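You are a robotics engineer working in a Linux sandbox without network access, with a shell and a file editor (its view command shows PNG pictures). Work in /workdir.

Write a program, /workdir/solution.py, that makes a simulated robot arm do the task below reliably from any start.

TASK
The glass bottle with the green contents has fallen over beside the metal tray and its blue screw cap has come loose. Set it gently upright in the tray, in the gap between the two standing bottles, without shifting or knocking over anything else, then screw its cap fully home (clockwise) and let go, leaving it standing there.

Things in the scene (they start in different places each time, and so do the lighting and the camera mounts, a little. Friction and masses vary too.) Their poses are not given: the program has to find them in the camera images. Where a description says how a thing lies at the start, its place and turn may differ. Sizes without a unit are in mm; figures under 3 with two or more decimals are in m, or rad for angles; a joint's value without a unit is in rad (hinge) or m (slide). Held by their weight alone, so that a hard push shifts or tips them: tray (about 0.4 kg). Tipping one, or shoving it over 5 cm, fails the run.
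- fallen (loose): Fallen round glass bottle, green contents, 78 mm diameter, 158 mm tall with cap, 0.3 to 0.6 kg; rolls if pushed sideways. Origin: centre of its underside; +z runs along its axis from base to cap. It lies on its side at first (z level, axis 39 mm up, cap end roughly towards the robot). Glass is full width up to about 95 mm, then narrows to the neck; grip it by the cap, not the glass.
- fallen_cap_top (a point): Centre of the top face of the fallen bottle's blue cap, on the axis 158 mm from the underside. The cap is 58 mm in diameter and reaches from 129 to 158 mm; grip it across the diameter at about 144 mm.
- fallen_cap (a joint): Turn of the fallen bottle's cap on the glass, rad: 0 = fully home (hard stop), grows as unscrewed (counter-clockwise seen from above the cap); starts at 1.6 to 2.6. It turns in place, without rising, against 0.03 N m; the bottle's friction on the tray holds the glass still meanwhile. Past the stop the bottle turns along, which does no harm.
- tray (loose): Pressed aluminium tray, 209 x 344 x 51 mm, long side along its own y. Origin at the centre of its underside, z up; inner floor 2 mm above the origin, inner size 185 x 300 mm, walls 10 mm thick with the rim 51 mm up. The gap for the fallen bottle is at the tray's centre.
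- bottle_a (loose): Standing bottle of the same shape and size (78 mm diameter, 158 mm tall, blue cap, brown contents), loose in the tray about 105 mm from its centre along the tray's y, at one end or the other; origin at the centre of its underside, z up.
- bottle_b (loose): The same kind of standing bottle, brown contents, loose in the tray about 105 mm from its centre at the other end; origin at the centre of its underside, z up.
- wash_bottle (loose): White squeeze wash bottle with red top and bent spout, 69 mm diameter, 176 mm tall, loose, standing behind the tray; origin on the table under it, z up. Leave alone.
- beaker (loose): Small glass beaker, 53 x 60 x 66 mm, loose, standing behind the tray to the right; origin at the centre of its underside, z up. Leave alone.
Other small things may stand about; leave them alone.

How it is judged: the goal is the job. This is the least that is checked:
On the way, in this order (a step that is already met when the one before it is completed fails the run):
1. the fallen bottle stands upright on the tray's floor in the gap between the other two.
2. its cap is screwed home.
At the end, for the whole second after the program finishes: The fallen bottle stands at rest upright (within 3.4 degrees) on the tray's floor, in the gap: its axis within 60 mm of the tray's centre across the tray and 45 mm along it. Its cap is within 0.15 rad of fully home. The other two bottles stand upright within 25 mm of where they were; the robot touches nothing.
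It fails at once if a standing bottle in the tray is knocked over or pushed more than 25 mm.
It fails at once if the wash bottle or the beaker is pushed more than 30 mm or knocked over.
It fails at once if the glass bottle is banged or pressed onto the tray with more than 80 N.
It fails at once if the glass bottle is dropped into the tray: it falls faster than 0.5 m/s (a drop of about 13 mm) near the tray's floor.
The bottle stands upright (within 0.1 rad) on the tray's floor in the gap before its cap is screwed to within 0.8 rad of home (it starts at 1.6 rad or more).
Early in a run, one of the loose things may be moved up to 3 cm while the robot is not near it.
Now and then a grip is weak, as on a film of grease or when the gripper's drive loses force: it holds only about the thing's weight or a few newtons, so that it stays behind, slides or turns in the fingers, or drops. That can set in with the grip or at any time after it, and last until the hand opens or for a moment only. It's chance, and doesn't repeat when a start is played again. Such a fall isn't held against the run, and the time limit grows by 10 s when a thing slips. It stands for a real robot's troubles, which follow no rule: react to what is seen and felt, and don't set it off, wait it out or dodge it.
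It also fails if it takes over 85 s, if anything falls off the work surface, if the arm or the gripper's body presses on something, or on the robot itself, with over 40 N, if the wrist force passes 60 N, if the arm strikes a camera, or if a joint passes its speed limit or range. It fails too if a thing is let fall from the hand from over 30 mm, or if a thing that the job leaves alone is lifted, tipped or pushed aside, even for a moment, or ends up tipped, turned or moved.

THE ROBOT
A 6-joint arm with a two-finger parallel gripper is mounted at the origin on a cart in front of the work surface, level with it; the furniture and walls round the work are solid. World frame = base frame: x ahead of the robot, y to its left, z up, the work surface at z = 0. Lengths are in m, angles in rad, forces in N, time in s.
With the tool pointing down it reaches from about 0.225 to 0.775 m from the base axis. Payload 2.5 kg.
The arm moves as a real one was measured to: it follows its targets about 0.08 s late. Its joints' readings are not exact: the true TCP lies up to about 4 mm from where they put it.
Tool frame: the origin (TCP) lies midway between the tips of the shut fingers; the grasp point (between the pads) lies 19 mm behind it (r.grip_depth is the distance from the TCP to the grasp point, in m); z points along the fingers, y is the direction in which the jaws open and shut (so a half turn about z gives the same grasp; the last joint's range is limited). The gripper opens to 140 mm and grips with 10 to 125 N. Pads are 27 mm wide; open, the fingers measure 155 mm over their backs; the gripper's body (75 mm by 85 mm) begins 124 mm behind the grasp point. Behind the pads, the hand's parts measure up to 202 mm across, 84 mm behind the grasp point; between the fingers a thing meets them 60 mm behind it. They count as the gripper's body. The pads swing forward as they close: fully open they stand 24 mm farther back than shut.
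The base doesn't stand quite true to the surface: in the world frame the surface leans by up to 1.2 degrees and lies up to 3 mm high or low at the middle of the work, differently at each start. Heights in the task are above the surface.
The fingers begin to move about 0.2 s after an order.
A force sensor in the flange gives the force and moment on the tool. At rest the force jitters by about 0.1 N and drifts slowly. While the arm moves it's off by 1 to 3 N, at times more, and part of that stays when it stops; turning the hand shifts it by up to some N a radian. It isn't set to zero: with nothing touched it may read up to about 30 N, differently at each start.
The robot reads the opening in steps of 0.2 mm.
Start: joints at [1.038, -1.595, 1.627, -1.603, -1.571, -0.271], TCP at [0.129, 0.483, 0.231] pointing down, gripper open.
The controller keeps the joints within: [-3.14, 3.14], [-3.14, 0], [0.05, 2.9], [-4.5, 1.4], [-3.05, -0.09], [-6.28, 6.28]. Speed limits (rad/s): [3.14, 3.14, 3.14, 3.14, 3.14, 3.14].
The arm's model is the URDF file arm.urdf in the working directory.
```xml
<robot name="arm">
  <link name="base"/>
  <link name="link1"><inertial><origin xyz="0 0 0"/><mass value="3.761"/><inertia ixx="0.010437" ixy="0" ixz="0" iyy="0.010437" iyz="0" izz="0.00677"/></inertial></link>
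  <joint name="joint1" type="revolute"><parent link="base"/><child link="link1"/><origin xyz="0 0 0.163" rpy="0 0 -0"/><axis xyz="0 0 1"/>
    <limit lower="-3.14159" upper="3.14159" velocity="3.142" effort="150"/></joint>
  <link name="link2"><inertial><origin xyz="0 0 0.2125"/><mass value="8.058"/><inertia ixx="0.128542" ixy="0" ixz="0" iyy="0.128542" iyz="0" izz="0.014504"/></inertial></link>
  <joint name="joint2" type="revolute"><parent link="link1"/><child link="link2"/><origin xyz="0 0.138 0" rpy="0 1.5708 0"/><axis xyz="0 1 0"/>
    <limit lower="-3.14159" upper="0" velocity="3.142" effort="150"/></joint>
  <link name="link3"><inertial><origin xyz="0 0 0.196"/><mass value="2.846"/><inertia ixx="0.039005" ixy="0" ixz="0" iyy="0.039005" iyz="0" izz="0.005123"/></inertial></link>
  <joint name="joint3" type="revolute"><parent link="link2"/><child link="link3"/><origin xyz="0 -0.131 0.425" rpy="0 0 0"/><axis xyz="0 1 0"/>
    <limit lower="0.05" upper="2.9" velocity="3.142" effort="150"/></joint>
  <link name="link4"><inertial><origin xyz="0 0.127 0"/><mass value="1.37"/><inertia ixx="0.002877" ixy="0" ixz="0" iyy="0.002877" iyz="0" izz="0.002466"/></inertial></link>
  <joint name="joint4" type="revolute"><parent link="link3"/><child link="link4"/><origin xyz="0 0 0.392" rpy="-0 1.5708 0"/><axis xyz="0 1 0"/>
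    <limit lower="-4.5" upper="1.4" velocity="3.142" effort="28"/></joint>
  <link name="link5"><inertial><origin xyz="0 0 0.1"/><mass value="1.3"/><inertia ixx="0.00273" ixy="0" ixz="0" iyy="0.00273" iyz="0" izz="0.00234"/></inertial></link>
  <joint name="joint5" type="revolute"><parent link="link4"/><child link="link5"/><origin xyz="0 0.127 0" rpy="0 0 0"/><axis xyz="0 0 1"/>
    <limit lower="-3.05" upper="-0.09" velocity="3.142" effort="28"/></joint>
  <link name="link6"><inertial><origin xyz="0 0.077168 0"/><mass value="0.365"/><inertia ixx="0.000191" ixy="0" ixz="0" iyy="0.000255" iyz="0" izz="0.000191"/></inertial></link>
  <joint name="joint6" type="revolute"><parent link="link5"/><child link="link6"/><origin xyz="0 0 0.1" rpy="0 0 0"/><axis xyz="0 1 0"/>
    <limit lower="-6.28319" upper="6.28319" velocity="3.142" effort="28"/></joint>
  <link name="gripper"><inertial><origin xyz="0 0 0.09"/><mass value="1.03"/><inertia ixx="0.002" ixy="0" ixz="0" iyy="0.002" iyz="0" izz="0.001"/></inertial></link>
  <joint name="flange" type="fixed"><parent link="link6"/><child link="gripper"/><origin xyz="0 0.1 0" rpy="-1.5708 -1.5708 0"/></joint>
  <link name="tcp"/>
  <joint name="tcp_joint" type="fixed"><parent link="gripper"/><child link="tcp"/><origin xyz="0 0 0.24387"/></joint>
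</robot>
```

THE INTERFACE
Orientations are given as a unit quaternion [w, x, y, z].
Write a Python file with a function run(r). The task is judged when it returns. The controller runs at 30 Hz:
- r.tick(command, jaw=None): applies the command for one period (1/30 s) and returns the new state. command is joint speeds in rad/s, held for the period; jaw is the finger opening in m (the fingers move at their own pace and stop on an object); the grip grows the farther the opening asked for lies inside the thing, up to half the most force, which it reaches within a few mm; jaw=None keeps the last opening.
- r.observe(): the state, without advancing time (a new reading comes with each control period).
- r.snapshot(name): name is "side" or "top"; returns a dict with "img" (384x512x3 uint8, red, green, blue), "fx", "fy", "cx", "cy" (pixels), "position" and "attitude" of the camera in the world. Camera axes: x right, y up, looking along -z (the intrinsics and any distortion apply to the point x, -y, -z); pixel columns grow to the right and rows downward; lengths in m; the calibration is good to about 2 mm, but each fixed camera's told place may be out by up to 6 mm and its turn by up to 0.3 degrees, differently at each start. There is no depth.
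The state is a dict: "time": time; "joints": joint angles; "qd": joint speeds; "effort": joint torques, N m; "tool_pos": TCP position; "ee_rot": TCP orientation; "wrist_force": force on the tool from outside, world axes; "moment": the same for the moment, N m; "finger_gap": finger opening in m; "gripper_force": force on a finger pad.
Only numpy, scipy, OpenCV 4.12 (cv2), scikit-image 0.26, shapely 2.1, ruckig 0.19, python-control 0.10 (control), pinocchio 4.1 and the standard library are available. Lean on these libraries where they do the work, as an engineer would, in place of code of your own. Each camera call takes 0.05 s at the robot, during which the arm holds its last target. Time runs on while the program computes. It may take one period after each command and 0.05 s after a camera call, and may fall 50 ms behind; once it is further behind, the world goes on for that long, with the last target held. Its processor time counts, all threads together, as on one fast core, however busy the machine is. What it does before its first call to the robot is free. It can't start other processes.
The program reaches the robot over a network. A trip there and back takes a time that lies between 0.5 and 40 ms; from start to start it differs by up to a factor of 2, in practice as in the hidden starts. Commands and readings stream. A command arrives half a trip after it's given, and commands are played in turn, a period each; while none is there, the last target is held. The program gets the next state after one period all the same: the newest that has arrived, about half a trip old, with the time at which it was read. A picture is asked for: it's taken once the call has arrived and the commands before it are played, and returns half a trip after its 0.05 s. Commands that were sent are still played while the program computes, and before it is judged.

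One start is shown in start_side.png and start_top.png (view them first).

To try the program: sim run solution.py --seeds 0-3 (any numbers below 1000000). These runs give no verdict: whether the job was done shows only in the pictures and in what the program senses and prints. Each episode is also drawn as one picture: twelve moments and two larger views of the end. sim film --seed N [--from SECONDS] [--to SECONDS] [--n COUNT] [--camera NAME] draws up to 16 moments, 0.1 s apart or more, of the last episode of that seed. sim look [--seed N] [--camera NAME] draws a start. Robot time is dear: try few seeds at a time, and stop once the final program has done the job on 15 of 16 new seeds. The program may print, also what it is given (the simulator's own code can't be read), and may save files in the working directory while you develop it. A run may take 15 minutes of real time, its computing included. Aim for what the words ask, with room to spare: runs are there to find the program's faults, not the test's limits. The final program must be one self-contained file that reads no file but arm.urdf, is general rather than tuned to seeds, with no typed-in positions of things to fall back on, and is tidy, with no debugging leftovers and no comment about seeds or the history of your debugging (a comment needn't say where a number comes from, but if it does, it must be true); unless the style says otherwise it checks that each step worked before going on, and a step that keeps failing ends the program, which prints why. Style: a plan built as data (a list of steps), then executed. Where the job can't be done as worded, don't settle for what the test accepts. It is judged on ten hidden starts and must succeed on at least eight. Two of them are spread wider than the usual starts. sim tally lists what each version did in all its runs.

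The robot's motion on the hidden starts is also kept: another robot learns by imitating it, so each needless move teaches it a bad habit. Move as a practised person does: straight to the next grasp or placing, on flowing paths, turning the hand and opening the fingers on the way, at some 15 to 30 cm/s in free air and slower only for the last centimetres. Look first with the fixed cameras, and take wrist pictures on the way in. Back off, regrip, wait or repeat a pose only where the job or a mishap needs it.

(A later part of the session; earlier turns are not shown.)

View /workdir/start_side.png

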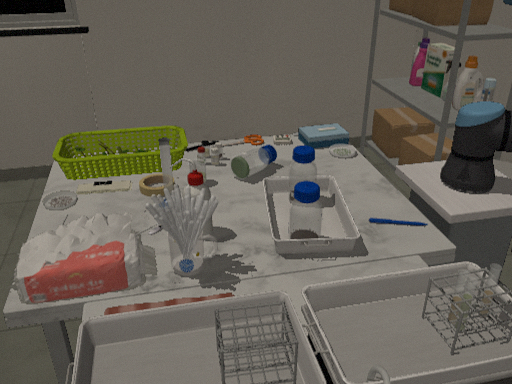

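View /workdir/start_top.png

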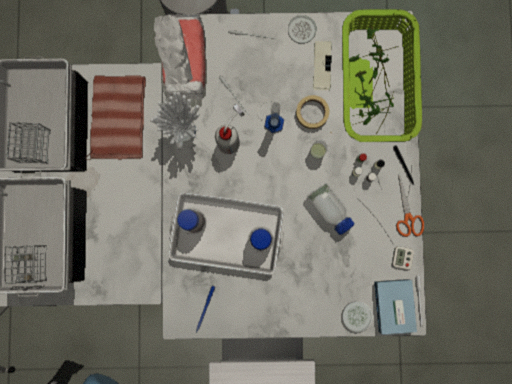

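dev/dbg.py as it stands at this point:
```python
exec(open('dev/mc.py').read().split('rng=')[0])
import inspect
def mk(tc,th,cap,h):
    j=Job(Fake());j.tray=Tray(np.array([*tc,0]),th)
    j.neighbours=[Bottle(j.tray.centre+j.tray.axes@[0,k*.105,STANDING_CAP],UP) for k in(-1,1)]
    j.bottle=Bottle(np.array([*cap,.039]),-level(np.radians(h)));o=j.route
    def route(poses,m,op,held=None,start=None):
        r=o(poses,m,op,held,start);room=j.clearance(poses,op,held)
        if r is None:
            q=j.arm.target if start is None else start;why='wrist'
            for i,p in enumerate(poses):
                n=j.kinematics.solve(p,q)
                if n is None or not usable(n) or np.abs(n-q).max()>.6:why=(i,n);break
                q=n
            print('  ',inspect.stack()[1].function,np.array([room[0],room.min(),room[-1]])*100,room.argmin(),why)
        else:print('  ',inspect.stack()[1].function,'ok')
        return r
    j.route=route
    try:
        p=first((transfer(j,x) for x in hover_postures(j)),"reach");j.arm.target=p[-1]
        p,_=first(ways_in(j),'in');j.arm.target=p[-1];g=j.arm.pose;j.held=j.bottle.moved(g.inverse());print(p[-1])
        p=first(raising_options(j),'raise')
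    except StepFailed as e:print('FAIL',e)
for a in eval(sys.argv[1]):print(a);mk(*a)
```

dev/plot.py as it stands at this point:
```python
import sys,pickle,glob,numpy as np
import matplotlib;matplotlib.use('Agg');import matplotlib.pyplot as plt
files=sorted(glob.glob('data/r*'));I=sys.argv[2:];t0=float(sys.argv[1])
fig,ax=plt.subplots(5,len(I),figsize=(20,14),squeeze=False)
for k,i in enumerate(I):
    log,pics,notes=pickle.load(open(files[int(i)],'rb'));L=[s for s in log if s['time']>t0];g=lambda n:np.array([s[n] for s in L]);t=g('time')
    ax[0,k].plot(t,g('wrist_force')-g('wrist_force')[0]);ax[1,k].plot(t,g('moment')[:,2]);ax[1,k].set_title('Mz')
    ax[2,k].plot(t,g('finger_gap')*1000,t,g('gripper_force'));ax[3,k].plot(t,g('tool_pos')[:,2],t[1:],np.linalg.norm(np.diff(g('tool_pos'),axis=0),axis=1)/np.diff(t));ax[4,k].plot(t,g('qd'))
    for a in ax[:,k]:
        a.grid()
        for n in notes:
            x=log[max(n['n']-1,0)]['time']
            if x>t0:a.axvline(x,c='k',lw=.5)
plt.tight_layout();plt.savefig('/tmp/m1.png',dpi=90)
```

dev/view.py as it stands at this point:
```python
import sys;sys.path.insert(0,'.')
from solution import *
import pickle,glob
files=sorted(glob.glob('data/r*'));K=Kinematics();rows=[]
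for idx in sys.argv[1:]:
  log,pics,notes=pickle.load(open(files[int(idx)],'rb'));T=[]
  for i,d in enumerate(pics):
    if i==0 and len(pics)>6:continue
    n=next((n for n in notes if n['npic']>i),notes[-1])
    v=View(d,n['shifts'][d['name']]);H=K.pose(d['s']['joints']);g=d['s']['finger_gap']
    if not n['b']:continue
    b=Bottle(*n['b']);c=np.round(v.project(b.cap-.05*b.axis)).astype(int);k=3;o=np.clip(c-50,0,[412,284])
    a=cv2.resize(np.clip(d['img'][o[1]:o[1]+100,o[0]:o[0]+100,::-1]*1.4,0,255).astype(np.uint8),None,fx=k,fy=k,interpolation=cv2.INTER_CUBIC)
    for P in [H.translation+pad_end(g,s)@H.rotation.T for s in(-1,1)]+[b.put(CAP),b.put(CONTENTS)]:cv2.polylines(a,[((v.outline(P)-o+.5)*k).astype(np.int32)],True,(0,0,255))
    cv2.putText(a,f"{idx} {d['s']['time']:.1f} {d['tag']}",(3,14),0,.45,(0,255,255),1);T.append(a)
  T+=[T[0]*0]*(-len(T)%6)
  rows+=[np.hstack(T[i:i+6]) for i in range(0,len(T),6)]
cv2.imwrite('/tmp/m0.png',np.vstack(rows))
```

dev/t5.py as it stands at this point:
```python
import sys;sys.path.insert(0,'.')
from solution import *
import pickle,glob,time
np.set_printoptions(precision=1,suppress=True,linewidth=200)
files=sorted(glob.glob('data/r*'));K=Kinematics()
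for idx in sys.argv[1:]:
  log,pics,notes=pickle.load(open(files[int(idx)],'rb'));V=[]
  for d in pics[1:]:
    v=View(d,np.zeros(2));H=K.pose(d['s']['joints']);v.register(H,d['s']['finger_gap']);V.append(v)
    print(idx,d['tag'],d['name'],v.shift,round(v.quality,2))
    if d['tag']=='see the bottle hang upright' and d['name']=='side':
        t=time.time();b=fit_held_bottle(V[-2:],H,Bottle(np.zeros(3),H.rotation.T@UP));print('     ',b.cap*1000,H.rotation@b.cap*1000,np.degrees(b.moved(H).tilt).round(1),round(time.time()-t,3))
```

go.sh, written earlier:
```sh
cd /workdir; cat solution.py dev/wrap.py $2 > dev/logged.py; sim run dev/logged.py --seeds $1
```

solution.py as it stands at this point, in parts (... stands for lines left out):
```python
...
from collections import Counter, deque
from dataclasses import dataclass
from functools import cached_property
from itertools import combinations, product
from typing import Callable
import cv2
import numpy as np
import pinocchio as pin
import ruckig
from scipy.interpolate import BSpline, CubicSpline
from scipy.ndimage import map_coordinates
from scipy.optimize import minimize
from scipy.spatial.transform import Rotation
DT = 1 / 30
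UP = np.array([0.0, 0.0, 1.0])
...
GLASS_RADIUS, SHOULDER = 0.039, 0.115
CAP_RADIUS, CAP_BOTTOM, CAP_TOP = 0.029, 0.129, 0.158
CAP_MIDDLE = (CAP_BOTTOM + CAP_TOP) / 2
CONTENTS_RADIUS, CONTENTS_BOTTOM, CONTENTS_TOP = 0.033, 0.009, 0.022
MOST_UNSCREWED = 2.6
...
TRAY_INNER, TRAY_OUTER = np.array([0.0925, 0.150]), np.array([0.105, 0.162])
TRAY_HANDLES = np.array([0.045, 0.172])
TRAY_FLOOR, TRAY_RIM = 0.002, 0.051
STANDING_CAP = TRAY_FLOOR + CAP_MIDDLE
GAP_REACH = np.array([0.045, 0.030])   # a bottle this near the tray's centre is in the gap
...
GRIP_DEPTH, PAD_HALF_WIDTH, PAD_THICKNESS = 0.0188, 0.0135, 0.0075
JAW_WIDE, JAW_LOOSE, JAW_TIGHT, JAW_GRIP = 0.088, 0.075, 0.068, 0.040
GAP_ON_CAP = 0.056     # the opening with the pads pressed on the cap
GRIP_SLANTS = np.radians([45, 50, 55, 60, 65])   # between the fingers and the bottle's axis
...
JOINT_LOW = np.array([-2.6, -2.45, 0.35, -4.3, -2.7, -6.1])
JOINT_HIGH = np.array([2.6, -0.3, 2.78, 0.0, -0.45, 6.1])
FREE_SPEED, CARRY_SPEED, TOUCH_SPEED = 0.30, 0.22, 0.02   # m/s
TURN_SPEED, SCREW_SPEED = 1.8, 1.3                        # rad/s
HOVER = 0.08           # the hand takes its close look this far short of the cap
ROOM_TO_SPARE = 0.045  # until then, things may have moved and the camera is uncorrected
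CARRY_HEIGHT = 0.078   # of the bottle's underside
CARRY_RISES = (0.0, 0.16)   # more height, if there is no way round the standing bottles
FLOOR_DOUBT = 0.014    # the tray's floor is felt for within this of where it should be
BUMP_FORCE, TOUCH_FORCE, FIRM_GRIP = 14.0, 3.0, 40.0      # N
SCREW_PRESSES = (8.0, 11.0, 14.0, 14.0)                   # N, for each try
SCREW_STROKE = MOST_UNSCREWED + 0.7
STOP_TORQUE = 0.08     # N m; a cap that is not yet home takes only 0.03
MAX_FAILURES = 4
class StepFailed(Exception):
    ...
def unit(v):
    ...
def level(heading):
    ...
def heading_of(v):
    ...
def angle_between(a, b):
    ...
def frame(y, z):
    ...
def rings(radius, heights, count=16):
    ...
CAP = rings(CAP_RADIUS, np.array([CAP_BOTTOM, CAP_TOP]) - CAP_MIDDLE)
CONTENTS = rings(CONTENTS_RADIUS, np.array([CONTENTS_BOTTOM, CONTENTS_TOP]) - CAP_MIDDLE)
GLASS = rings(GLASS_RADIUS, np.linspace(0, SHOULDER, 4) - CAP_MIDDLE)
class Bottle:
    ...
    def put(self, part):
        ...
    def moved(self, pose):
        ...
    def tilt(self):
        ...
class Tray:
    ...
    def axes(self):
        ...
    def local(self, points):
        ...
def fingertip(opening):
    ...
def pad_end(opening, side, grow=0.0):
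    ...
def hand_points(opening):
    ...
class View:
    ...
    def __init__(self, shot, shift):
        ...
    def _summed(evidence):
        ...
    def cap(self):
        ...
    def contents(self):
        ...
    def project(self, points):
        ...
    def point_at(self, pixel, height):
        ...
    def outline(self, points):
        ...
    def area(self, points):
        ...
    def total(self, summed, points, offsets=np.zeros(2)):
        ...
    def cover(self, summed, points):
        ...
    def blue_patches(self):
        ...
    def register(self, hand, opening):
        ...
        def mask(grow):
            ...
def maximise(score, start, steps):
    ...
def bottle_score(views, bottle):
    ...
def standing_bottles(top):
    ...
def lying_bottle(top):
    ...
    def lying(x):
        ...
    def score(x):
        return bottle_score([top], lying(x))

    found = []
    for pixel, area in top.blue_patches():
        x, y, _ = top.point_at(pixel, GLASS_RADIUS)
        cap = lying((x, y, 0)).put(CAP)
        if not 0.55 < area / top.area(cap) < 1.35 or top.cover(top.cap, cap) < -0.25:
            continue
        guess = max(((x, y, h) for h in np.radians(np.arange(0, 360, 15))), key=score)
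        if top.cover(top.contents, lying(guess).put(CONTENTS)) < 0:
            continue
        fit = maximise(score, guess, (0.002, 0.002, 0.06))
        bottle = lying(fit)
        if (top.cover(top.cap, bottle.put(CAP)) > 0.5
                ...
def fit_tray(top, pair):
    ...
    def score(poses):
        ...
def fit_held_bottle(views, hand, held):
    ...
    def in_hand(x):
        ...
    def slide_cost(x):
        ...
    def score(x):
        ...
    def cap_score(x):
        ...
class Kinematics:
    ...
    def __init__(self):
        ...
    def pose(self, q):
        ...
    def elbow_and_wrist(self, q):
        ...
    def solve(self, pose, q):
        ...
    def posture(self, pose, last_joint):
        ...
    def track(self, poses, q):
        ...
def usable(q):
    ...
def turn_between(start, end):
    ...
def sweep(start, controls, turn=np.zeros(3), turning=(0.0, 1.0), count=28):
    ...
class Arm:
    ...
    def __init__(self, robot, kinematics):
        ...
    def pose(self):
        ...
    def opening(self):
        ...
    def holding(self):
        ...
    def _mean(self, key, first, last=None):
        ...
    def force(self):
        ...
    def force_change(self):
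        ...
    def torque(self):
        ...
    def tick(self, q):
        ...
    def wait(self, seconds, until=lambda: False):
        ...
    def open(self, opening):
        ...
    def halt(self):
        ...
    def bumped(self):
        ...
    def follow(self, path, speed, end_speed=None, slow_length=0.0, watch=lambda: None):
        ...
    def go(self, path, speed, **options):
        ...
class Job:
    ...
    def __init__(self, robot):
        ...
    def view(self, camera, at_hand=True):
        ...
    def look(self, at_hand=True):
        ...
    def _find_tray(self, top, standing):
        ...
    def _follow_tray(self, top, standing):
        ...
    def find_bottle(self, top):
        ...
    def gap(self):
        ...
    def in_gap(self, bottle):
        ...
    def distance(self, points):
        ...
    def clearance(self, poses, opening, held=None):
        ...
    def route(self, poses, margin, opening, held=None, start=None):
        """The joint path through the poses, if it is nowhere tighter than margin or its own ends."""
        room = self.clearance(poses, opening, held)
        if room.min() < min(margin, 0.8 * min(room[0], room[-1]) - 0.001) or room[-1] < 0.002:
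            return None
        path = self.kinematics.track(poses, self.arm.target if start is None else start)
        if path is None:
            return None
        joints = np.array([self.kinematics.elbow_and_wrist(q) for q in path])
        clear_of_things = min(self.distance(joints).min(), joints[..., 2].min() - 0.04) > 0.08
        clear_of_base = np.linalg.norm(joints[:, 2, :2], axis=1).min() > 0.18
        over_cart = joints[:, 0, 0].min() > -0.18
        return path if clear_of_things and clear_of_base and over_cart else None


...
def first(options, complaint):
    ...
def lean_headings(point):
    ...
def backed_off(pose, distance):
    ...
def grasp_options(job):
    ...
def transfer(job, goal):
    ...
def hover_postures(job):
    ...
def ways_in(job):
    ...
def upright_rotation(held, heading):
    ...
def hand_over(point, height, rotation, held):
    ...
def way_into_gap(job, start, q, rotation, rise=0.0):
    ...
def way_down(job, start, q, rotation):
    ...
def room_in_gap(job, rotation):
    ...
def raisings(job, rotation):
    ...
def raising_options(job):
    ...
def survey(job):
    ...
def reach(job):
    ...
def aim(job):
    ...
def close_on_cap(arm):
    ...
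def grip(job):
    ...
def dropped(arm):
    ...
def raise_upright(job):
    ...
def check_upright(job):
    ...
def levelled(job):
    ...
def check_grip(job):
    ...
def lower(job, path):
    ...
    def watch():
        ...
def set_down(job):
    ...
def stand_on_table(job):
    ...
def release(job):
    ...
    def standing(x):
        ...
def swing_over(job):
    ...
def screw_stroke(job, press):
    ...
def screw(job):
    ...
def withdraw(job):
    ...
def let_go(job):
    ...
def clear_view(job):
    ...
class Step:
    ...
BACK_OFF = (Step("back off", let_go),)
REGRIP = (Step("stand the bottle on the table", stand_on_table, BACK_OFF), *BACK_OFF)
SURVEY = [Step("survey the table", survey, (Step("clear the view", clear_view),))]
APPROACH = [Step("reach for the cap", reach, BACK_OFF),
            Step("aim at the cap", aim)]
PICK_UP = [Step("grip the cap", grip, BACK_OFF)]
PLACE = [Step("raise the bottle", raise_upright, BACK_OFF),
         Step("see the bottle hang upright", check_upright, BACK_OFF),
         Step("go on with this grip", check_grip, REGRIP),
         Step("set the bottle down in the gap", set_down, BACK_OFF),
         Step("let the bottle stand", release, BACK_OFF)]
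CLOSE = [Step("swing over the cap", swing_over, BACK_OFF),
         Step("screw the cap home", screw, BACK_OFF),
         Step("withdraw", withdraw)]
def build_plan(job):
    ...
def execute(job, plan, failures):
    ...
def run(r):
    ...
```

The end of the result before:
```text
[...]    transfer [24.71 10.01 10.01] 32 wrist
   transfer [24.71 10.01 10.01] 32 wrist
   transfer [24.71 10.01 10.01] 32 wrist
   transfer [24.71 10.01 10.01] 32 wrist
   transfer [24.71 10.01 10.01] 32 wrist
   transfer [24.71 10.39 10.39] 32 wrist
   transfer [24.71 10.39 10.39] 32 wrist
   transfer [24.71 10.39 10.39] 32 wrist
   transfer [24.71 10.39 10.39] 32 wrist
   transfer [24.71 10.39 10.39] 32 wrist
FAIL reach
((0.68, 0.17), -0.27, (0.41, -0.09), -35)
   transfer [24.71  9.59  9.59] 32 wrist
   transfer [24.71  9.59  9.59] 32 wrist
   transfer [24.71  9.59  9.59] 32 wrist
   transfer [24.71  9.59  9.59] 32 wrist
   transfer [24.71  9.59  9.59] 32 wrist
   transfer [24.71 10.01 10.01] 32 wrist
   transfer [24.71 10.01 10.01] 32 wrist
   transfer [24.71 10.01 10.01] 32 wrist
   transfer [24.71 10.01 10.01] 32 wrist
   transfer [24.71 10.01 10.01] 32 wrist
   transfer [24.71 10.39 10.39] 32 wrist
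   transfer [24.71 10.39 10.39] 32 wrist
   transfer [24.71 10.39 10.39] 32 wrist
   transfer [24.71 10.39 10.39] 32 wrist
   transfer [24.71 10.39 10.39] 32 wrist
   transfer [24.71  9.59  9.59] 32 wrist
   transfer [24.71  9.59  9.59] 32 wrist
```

```bash
cd /workdir; sed -i 's/joints\[:, 0, 0\].min() > -0.18/joints[:, 0, 0].min() > -0.25/; s/bottle.put(CAP)) > 0.5$/bottle.put(CAP)) > 0.42/' solution.py; grep -n "0.42" solution.py; python dev/dbg.py "[((.6,.02),-.01,(.37,-.17),-36),((.68,.17),-.27,(.41,-.09),-35)]" | cut -c1-150 | awk '{print $1,$2}' | uniq -c | head -40
cat > dev/h_common.py <<'E'
def mkhook(tag,delay,dur,jawv,fake=True):
    S=dict(t0=None,done=False)
    def hook(R,jaw):
        t=R.log[-1]['time'] if R.log else 0
        if S['t0'] is None and R.tag.startswith(tag):S['t0']=t+delay;print('HOOK at',S['t0'])
        R.fake=False
        if S['t0'] is None or S['done'] or t<S['t0']:return jaw
        if jaw>.06 and S.get('on') or t>S['t0']+dur:S['done']=True;return jaw
        if jaw>.06:return jaw
        S['on']=True;R.fake=fake
        return jawv
    return hook
_t=_R.tick
def _tick(s,c,jaw=None):
    st=_t(s,c,jaw)
    return dict(st,gripper_force=62.) if getattr(s,'fake',False) and st['finger_gap']<.058 else st
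_R.tick=_tick
E
(cat dev/h_common.py; echo "HOOK=mkhook('raise',0.0,99,.0553)") > dev/h1.py;  bash dev/go.sh 6-7 dev/h1.py; python dev/plot.py 4 -2 -1; python dev/view.py -2 -1
```

View /tmp/m1.png

```text
309:        if (top.cover(top.cap, bottle.put(CAP)) > 0.42
      1 ((0.6, 0.02),
     30 transfer [24.71
      1 FAIL reach
      1 ((0.68, 0.17),
     10 transfer [24.71
      1 transfer ok
      1 ways_in [10.39
      1 ways_in ok
      1 [-0.48 -1.73
      1 raisings ok
      1 way_into_gap [10.23
      1 way_into_gap ok
seed 6: ran (16.57 s, 0.06 s of it while the program computed)
  peaks (forces smoothed over 0.04 s; joint_speed as a share of its limit): {'wrist_N': 12.2, 'joint_speed': 0.55}
  printed:
      0.0 survey the table   [ 0.5084 -0.1523  0.039 ] 90.0 None gap 139.9 [0. 0.] [0. 0.]
      3.5 reach for the cap  [ 0.5084 -0.1523  0.039 ] 90.0 None gap 88.0 [0. 0.] [0. 0.]
      3.5 aim at the cap     [ 0.531  -0.1511  0.039 ] 90.0 None gap 88.0 [1.6 0. ] [0. 0.]
      5.2 grip the cap       [ 0.531  -0.1511  0.039 ] 90.0 [ 1.0607 -0.      1.0607] gap 55.4 [1.6 0. ] [0. 0.]
    HOOK at 5.1583
      7.2 raise the bottle   [ 0.5231 -0.1017  0.2215] 0.0 [ 1.0607 -0.      1.0607] gap 55.7 [1.6 0. ] [0. 0.]
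      7.2 see the bottle han [ 0.5211 -0.1023  0.2252] 1.1 [-0.0802  0.     -3.0705] gap 55.7 [ 2.  -0.4] [0.8 0.4]
      7.2 go on with this gr [ 0.5211 -0.1023  0.2252] 1.1 [-0.0802  0.     -3.0705] gap 55.7 [ 2.  -0.4] [0.8 0.4]
      9.8 set the bottle dow [0.6564 0.0602 0.1456] 0.0 [-0.0802  0.     -3.0705] gap 55.7 [ 2.  -0.4] [0.8 0.4]
     10.2 let the bottle sta [0.6571 0.0596 0.1456] 0.0 None gap 75.0 [ 1.8 -0.8] [0.8 0.4]
     11.6 swing over the cap [0.6571 0.0596 0.1456] 0.0 None gap 75.0 [ 1.8 -0.8] [0.8 0.4]
    DBG turned 2.2255355567501334 sunk 3.4421658519623815e-05 drop 0.25208767890445916
     14.2 screw the cap home [0.6571 0.0596 0.1456] 0.0 None gap 75.0 [ 1.8 -0.8] [0.8 0.4]
     15.1 withdraw           [0.6571 0.0596 0.1456] 0.0 None gap 75.0 [ 1.8 -0.8] [0.2 0.4]
    15.1 s: the bottle stands in the gap with its cap home
    data/r1799222167238949470.pkl
seed 7: ran (18.77 s, 0.07 s of it while the program computed)
  peaks (forces smoothed over 0.04 s; joint_speed as a share of its limit): {'wrist_N': 10.8, 'joint_speed': 0.57}
  printed:
      0.0 survey the table   [ 0.4659 -0.3024  0.039 ] 90.0 None gap 139.9 [0. 0.] [0. 0.]
      4.1 reach for the cap  [ 0.4659 -0.3024  0.039 ] 90.0 None gap 88.0 [0. 0.] [0. 0.]
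      4.1 aim at the cap     [ 0.4507 -0.3065  0.039 ] 90.0 None gap 88.0 [ 1.4 -0.4] [0. 0.]
      5.7 grip the cap       [ 0.4507 -0.3065  0.039 ] 90.0 [1.0607 0.     1.0607] gap 54.8 [ 1.4 -0.4] [0. 0.]
    HOOK at 5.6667
      8.1 raise the bottle   [ 0.4552 -0.2568  0.2215] 0.0 [1.0607 0.     1.0607] gap 55.7 [ 1.4 -0.4] [0. 0.]
      8.1 see the bottle han [ 0.4633 -0.2545  0.2203] 3.8 [-4.0641  0.      7.8606] gap 55.7 [ 1.2 -0.6] [0. 0.]
      8.1 go on with this gr [ 0.4633 -0.2545  0.2203] 3.8 [-4.0641  0.      7.8606] gap 55.7 [ 1.2 -0.6] [0. 0.]
     11.6 set the bottle dow [0.6445 0.0601 0.1426] 0.1 [-4.0641  0.      7.8606] gap 55.7 [ 1.2 -0.6] [0. 0.]
     12.0 let the bottle sta [0.6424 0.0569 0.1426] 0.0 None gap 75.0 [ 0.8 -1. ] [0. 0.]
     13.3 swing over the cap [0.6424 0.0569 0.1426] 0.0 None gap 75.0 [ 0.8 -1. ] [0. 0.]
    DBG turned 2.788868890083468 sunk -6.644065615386505e-06 drop 0.27443192248002
     16.4 screw the cap home [0.6424 0.0569 0.1426] 0.0 None gap 75.0 [ 0.8 -1. ] [0. 0.]
     17.3 withdraw           [0.6424 0.0569 0.1426] 0.0 None gap 75.0 [ 0.8 -1. ] [-1.2 -1. ]
    17.3 s: the bottle stands in the gap with its cap home
    data/r1799222167653839304.pkl
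seed 6 drawn, picture: /workdir/pics/film_36_6.png
seed 7 drawn, picture: /workdir/pics/film_36_7.png
2 run
```

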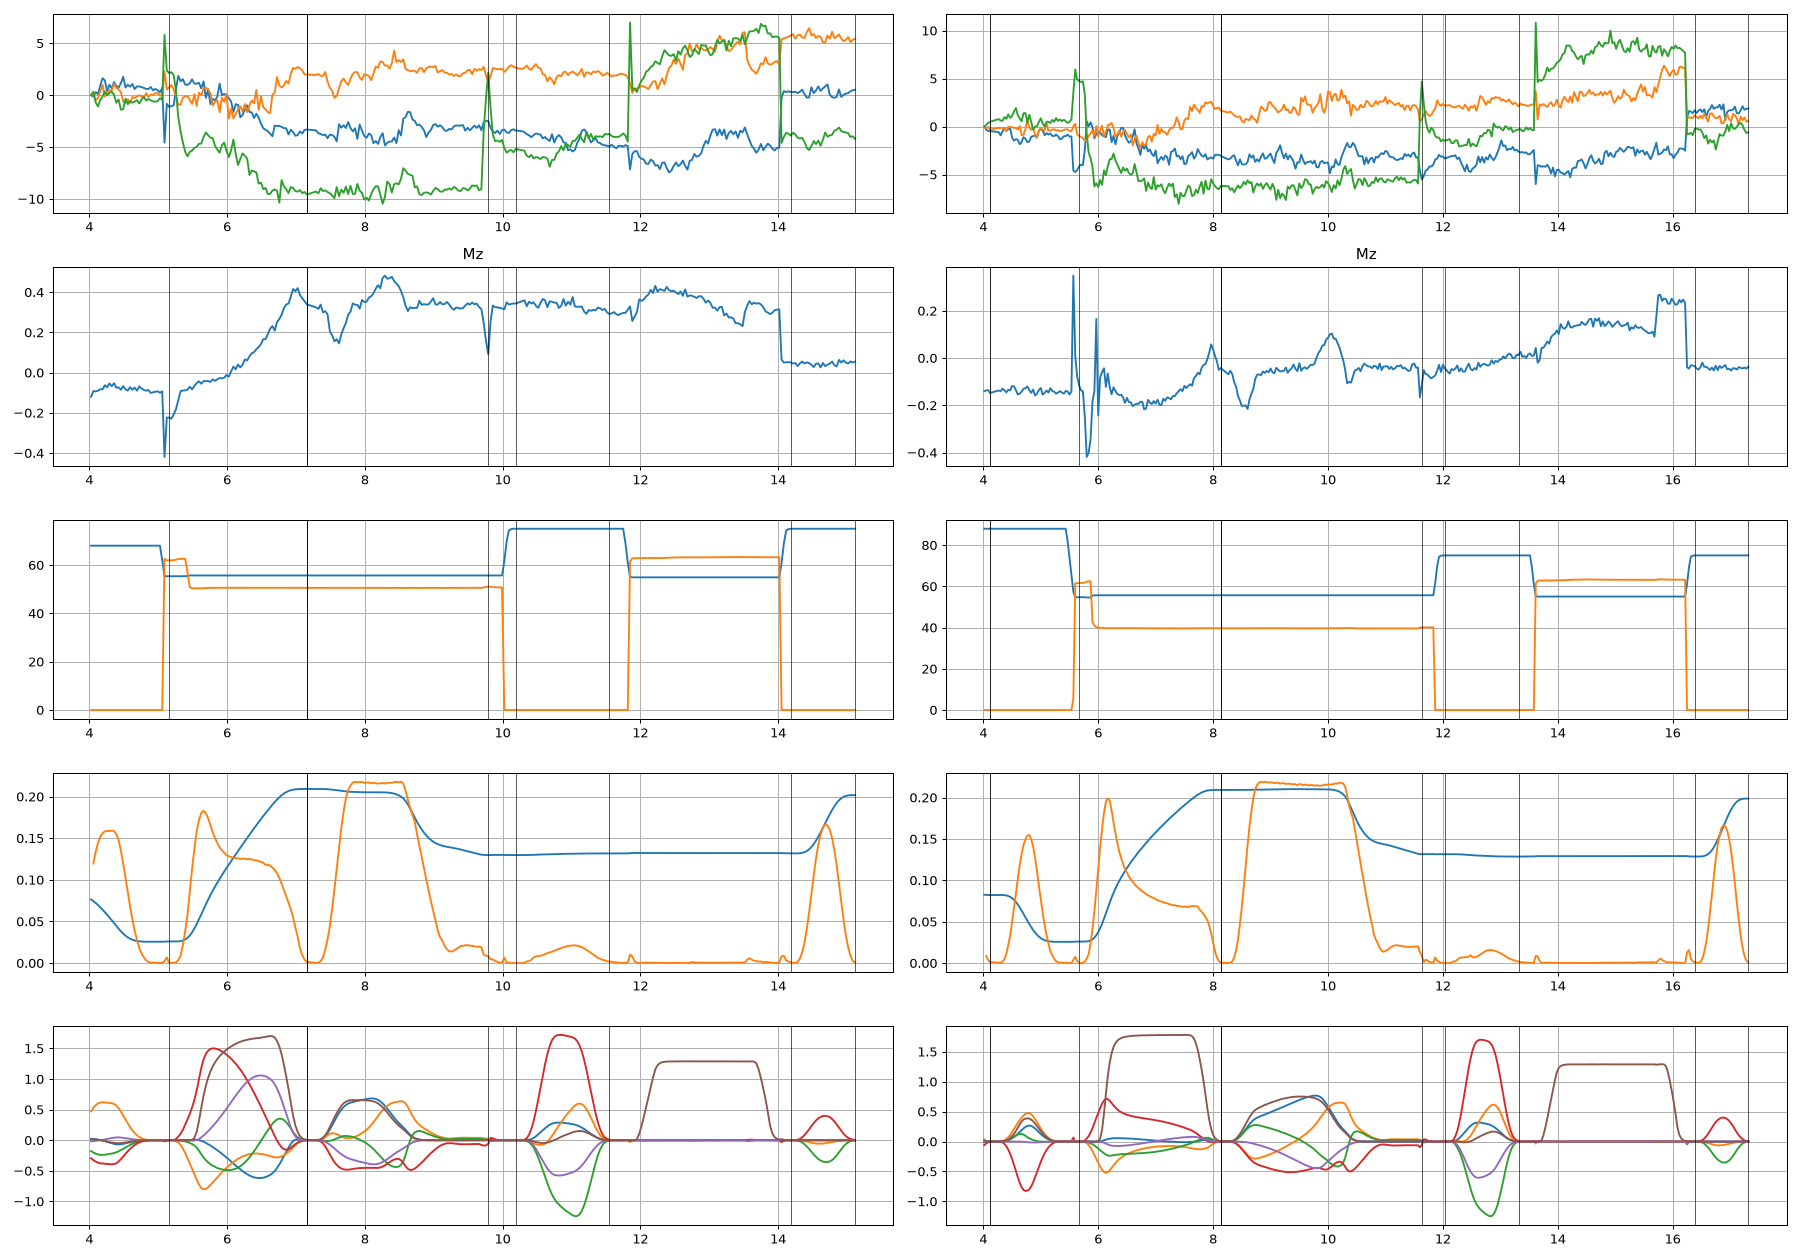

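```bash
cd /workdir; python dev/t5.py -2 -1; cat > dev/dbg3.py <<'E'
exec(open('dev/mc.py').read().split('rng=')[0])
j=Job(Fake());j.tray=Tray(np.array([.6,.02,0]),0)
j.neighbours=[Bottle(j.tray.centre+j.tray.axes@[0,k*.105,STANDING_CAP],UP) for k in(-1,1)]
j.bottle=Bottle(np.array([.37,-.17,.039]),-level(np.radians(-36)))
for q in hover_postures(j):print(q,np.array(j.kinematics.elbow_and_wrist(q)).ravel())
print(np.array([j.kinematics.elbow_and_wrist(j.home+s*(q-j.home))[0] for s in np.linspace(0,1,9)]))
E
python dev/dbg3.py
(cat dev/h_common.py; echo "HOOK=mkhook('raise',0.0,99,.0570)") > dev/h1.py;  bash dev/go.sh 6-7 dev/h1.py; python dev/plot.py 4 -2 -1; python dev/view.py -2 -1
```

View /tmp/m1.png

```text
-2 aim at the cap top [1.6 0. ] 0.65
-2 see the bottle hang upright top [ 2.  -0.4] 0.65
-2 see the bottle hang upright side [0.6 0.4] 0.81
      [-0.6  0.  -3.3] [-1.9 -0.5  2.8] 1.0 0.066
-2 let the bottle stand top [ 1.8 -0.8] 0.62
-2 withdraw side [0.2 0.4] 0.76
-2 end top [0. 0.] 0.06
-2 end side [0.4 0.2] 0.77
-1 aim at the cap top [ 1.4 -0.4] 0.65
-1 see the bottle hang upright top [ 1.4 -0.4] 0.59
-1 see the bottle hang upright side [0. 0.] 0.59
      [-8.2  0.   4.9] [8.9 2.5 2.3] 3.8 0.069
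-1 let the bottle stand top [0. 0.] 0.57
-1 withdraw side [-1.2 -1. ] 0.77
-1 end top [0. 0.] 0.2
-1 end side [-1.2 -0.8] 0.77
[-0.93 -2.34  2.67 -2.4  -1.42 -0.26] [-0.17  0.24  0.47  0.05 -0.06  0.34  0.15  0.02  0.34]
[-0.88 -2.23  2.58 -2.34 -1.47 -0.23] [-0.16  0.2   0.5   0.07 -0.08  0.36  0.17  0.    0.36]
[-0.93 -2.34  2.67 -2.4  -1.42 -0.26] [-0.17  0.24  0.47  0.05 -0.06  0.34  0.15  0.02  0.34]
[-0.88 -2.23  2.58 -2.34 -1.47 -0.23] [-0.16  0.2   0.5   0.07 -0.08  0.36  0.17  0.    0.36]
[-0.93 -2.34  2.67 -2.4  -1.42 -0.26] [-0.17  0.24  0.47  0.05 -0.06  0.34  0.15  0.02  0.34]
[-0.88 -2.23  2.58 -2.34 -1.47 -0.23] [-0.16  0.2   0.5   0.07 -0.08  0.36  0.17  0.    0.36]
[[-0.01 -0.01  0.59]
 [-0.04 -0.03  0.59]
 [-0.07 -0.03  0.58]
 [-0.11 -0.03  0.57]
 [-0.14 -0.    0.56]
 [-0.17  0.03  0.55]
 [-0.18  0.09  0.54]
 [-0.18  0.14  0.52]
 [-0.16  0.2   0.5 ]]
seed 6: ran (17.31 s, 0.1 s of it while the program computed)
  peaks (forces smoothed over 0.04 s; joint_speed as a share of its limit): {'wrist_N': 12.45, 'joint_speed': 0.54}
  printed:
      0.0 survey the table   [ 0.5084 -0.1523  0.039 ] 90.0 None gap 139.9 [0. 0.] [0. 0.]
      3.5 reach for the cap  [ 0.5084 -0.1523  0.039 ] 90.0 None gap 88.0 [0. 0.] [0. 0.]
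      3.5 aim at the cap     [ 0.531  -0.1511  0.039 ] 90.0 None gap 88.0 [1.6 0. ] [0. 0.]
      5.1 grip the cap       [ 0.531  -0.1511  0.039 ] 90.0 [ 1.0607 -0.      1.0607] gap 55.4 [1.6 0. ] [0. 0.]
    HOOK at 5.1
      7.1 raise the bottle   [ 0.5231 -0.1017  0.2215] 0.0 [ 1.0607 -0.      1.0607] gap 57.1 [1.6 0. ] [0. 0.]
      7.1 see the bottle han [ 0.5284 -0.1003  0.2178] 16.6 [-0.1707  0.      7.5184] gap 57.1 [ 2.  -0.4] [0.8 0.6]
    7.1 s: could not see the bottle hang upright: the bottle turned in the fingers
      8.2 raise the bottle   [ 0.5284 -0.1003  0.2215] 0.0 [-0.1707  0.      7.5184] gap 57.1 [ 2.  -0.4] [0.8 0.6]
      8.2 see the bottle han [ 0.5277 -0.1007  0.2222] 0.8 [0.1573 0.     6.5015] gap 57.1 [ 1.6 -0.8] [0.6 0.8]
      8.2 go on with this gr [ 0.5277 -0.1007  0.2222] 0.8 [0.1573 0.     6.5015] gap 57.1 [ 1.6 -0.8] [0.6 0.8]
     10.8 set the bottle dow [0.6562 0.0589 0.1465] 0.0 [0.1573 0.     6.5015] gap 57.1 [ 1.6 -0.8] [0.6 0.8]
     11.2 let the bottle sta [0.656  0.0575 0.1465] 0.0 None gap 75.0 [ 1.6 -1.4] [0.6 0.8]
     12.2 swing over the cap [0.656  0.0575 0.1465] 0.0 None gap 75.0 [ 1.6 -1.4] [0.6 0.8]
    DBG turned 2.3555355567501337 sunk -1.3541065257716722e-05 drop 0.23972508146573734
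     14.9 screw the cap home [0.656  0.0575 0.1465] 0.0 None gap 75.0 [ 1.6 -1.4] [0.6 0.8]
     15.9 withdraw           [0.656  0.0575 0.1465] 0.0 None gap 75.0 [ 1.6 -1.4] [0.4 0.4]
    15.9 s: the bottle stands in the gap with its cap home
    data/r1799222268750055351.pkl
seed 7: ran (11.12 s, 0.05 s of it while the program computed)
  peaks (forces smoothed over 0.04 s; joint_speed as a share of its limit): {'wrist_N': 6.02, 'joint_speed': 0.57}
  printed:
      0.0 survey the table   [ 0.4659 -0.3024  0.039 ] 90.0 None gap 139.9 [0. 0.] [0. 0.]
      4.1 reach for the cap  [ 0.4659 -0.3024  0.039 ] 90.0 None gap 88.0 [0. 0.] [0. 0.]
      4.1 aim at the cap     [ 0.4507 -0.3065  0.039 ] 90.0 None gap 88.0 [ 1.4 -0.4] [0. 0.]
      5.6 grip the cap       [ 0.4507 -0.3065  0.039 ] 90.0 [1.0607 0.     1.0607] gap 54.8 [ 1.4 -0.4] [0. 0.]
    HOOK at 5.6
      8.1 raise the bottle   [ 0.4552 -0.2568  0.2215] 0.0 [1.0607 0.     1.0607] gap 56.9 [ 1.4 -0.4] [0. 0.]
      8.1 see the bottle han [ 0.4552 -0.2568  0.2215] 0.0 [1.0607 0.     1.0607] gap 56.9 [ 1.2 -1. ] [-0.6 -0.4]
    8.1 s: could not see the bottle hang upright: the cap is not to be seen between the fingers
      8.6 raise the bottle   [ 0.4552 -0.2568  0.2215] 0.0 [1.0607 0.     1.0607] gap 56.9 [ 1.2 -1. ] [-0.6 -0.4]
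      8.6 see the bottle han [ 0.4552 -0.2568  0.2215] 0.0 [1.0607 0.     1.0607] gap 56.9 [ 1.6 -0.4] [-0.8 -0.2]
    8.6 s: could not see the bottle hang upright: the cap is not to be seen between the fingers
      9.1 raise the bottle   [ 0.4552 -0.2568  0.2215] 0.0 [1.0607 0.     1.0607] gap 56.9 [ 1.6 -0.4] [-0.8 -0.2]
      9.1 see the bottle han [ 0.4552 -0.2568  0.2215] 0.0 [1.0607 0.     1.0607] gap 56.9 [ 1.4 -0.6] [-0.8 -0.4]
    9.1 s: could not see the bottle hang upright: the cap is not to be seen between the fingers
      9.6 raise the bottle   [ 0.4552 -0.2568  0.2215] 0.0 [1.0607 0.     1.0607] gap 56.9 [ 1.4 -0.6] [-0.8 -0.4]
      9.6 see the bottle han [ 0.4552 -0.2568  0.2215] 0.0 [1.0607 0.     1.0607] gap 56.9 [ 1.6 -0.2] [-0.8 -0.2]
    9.6 s: could not see the bottle hang upright: the cap is not to be seen between the fingers
    giving up: could not see the bottle hang upright in 4 tries
    data/r1799222258447159655.pkl
seed 6 drawn, picture: /workdir/pics/film_38_6.png
seed 7 drawn, picture: /workdir/pics/film_38_7.png
2 run
```

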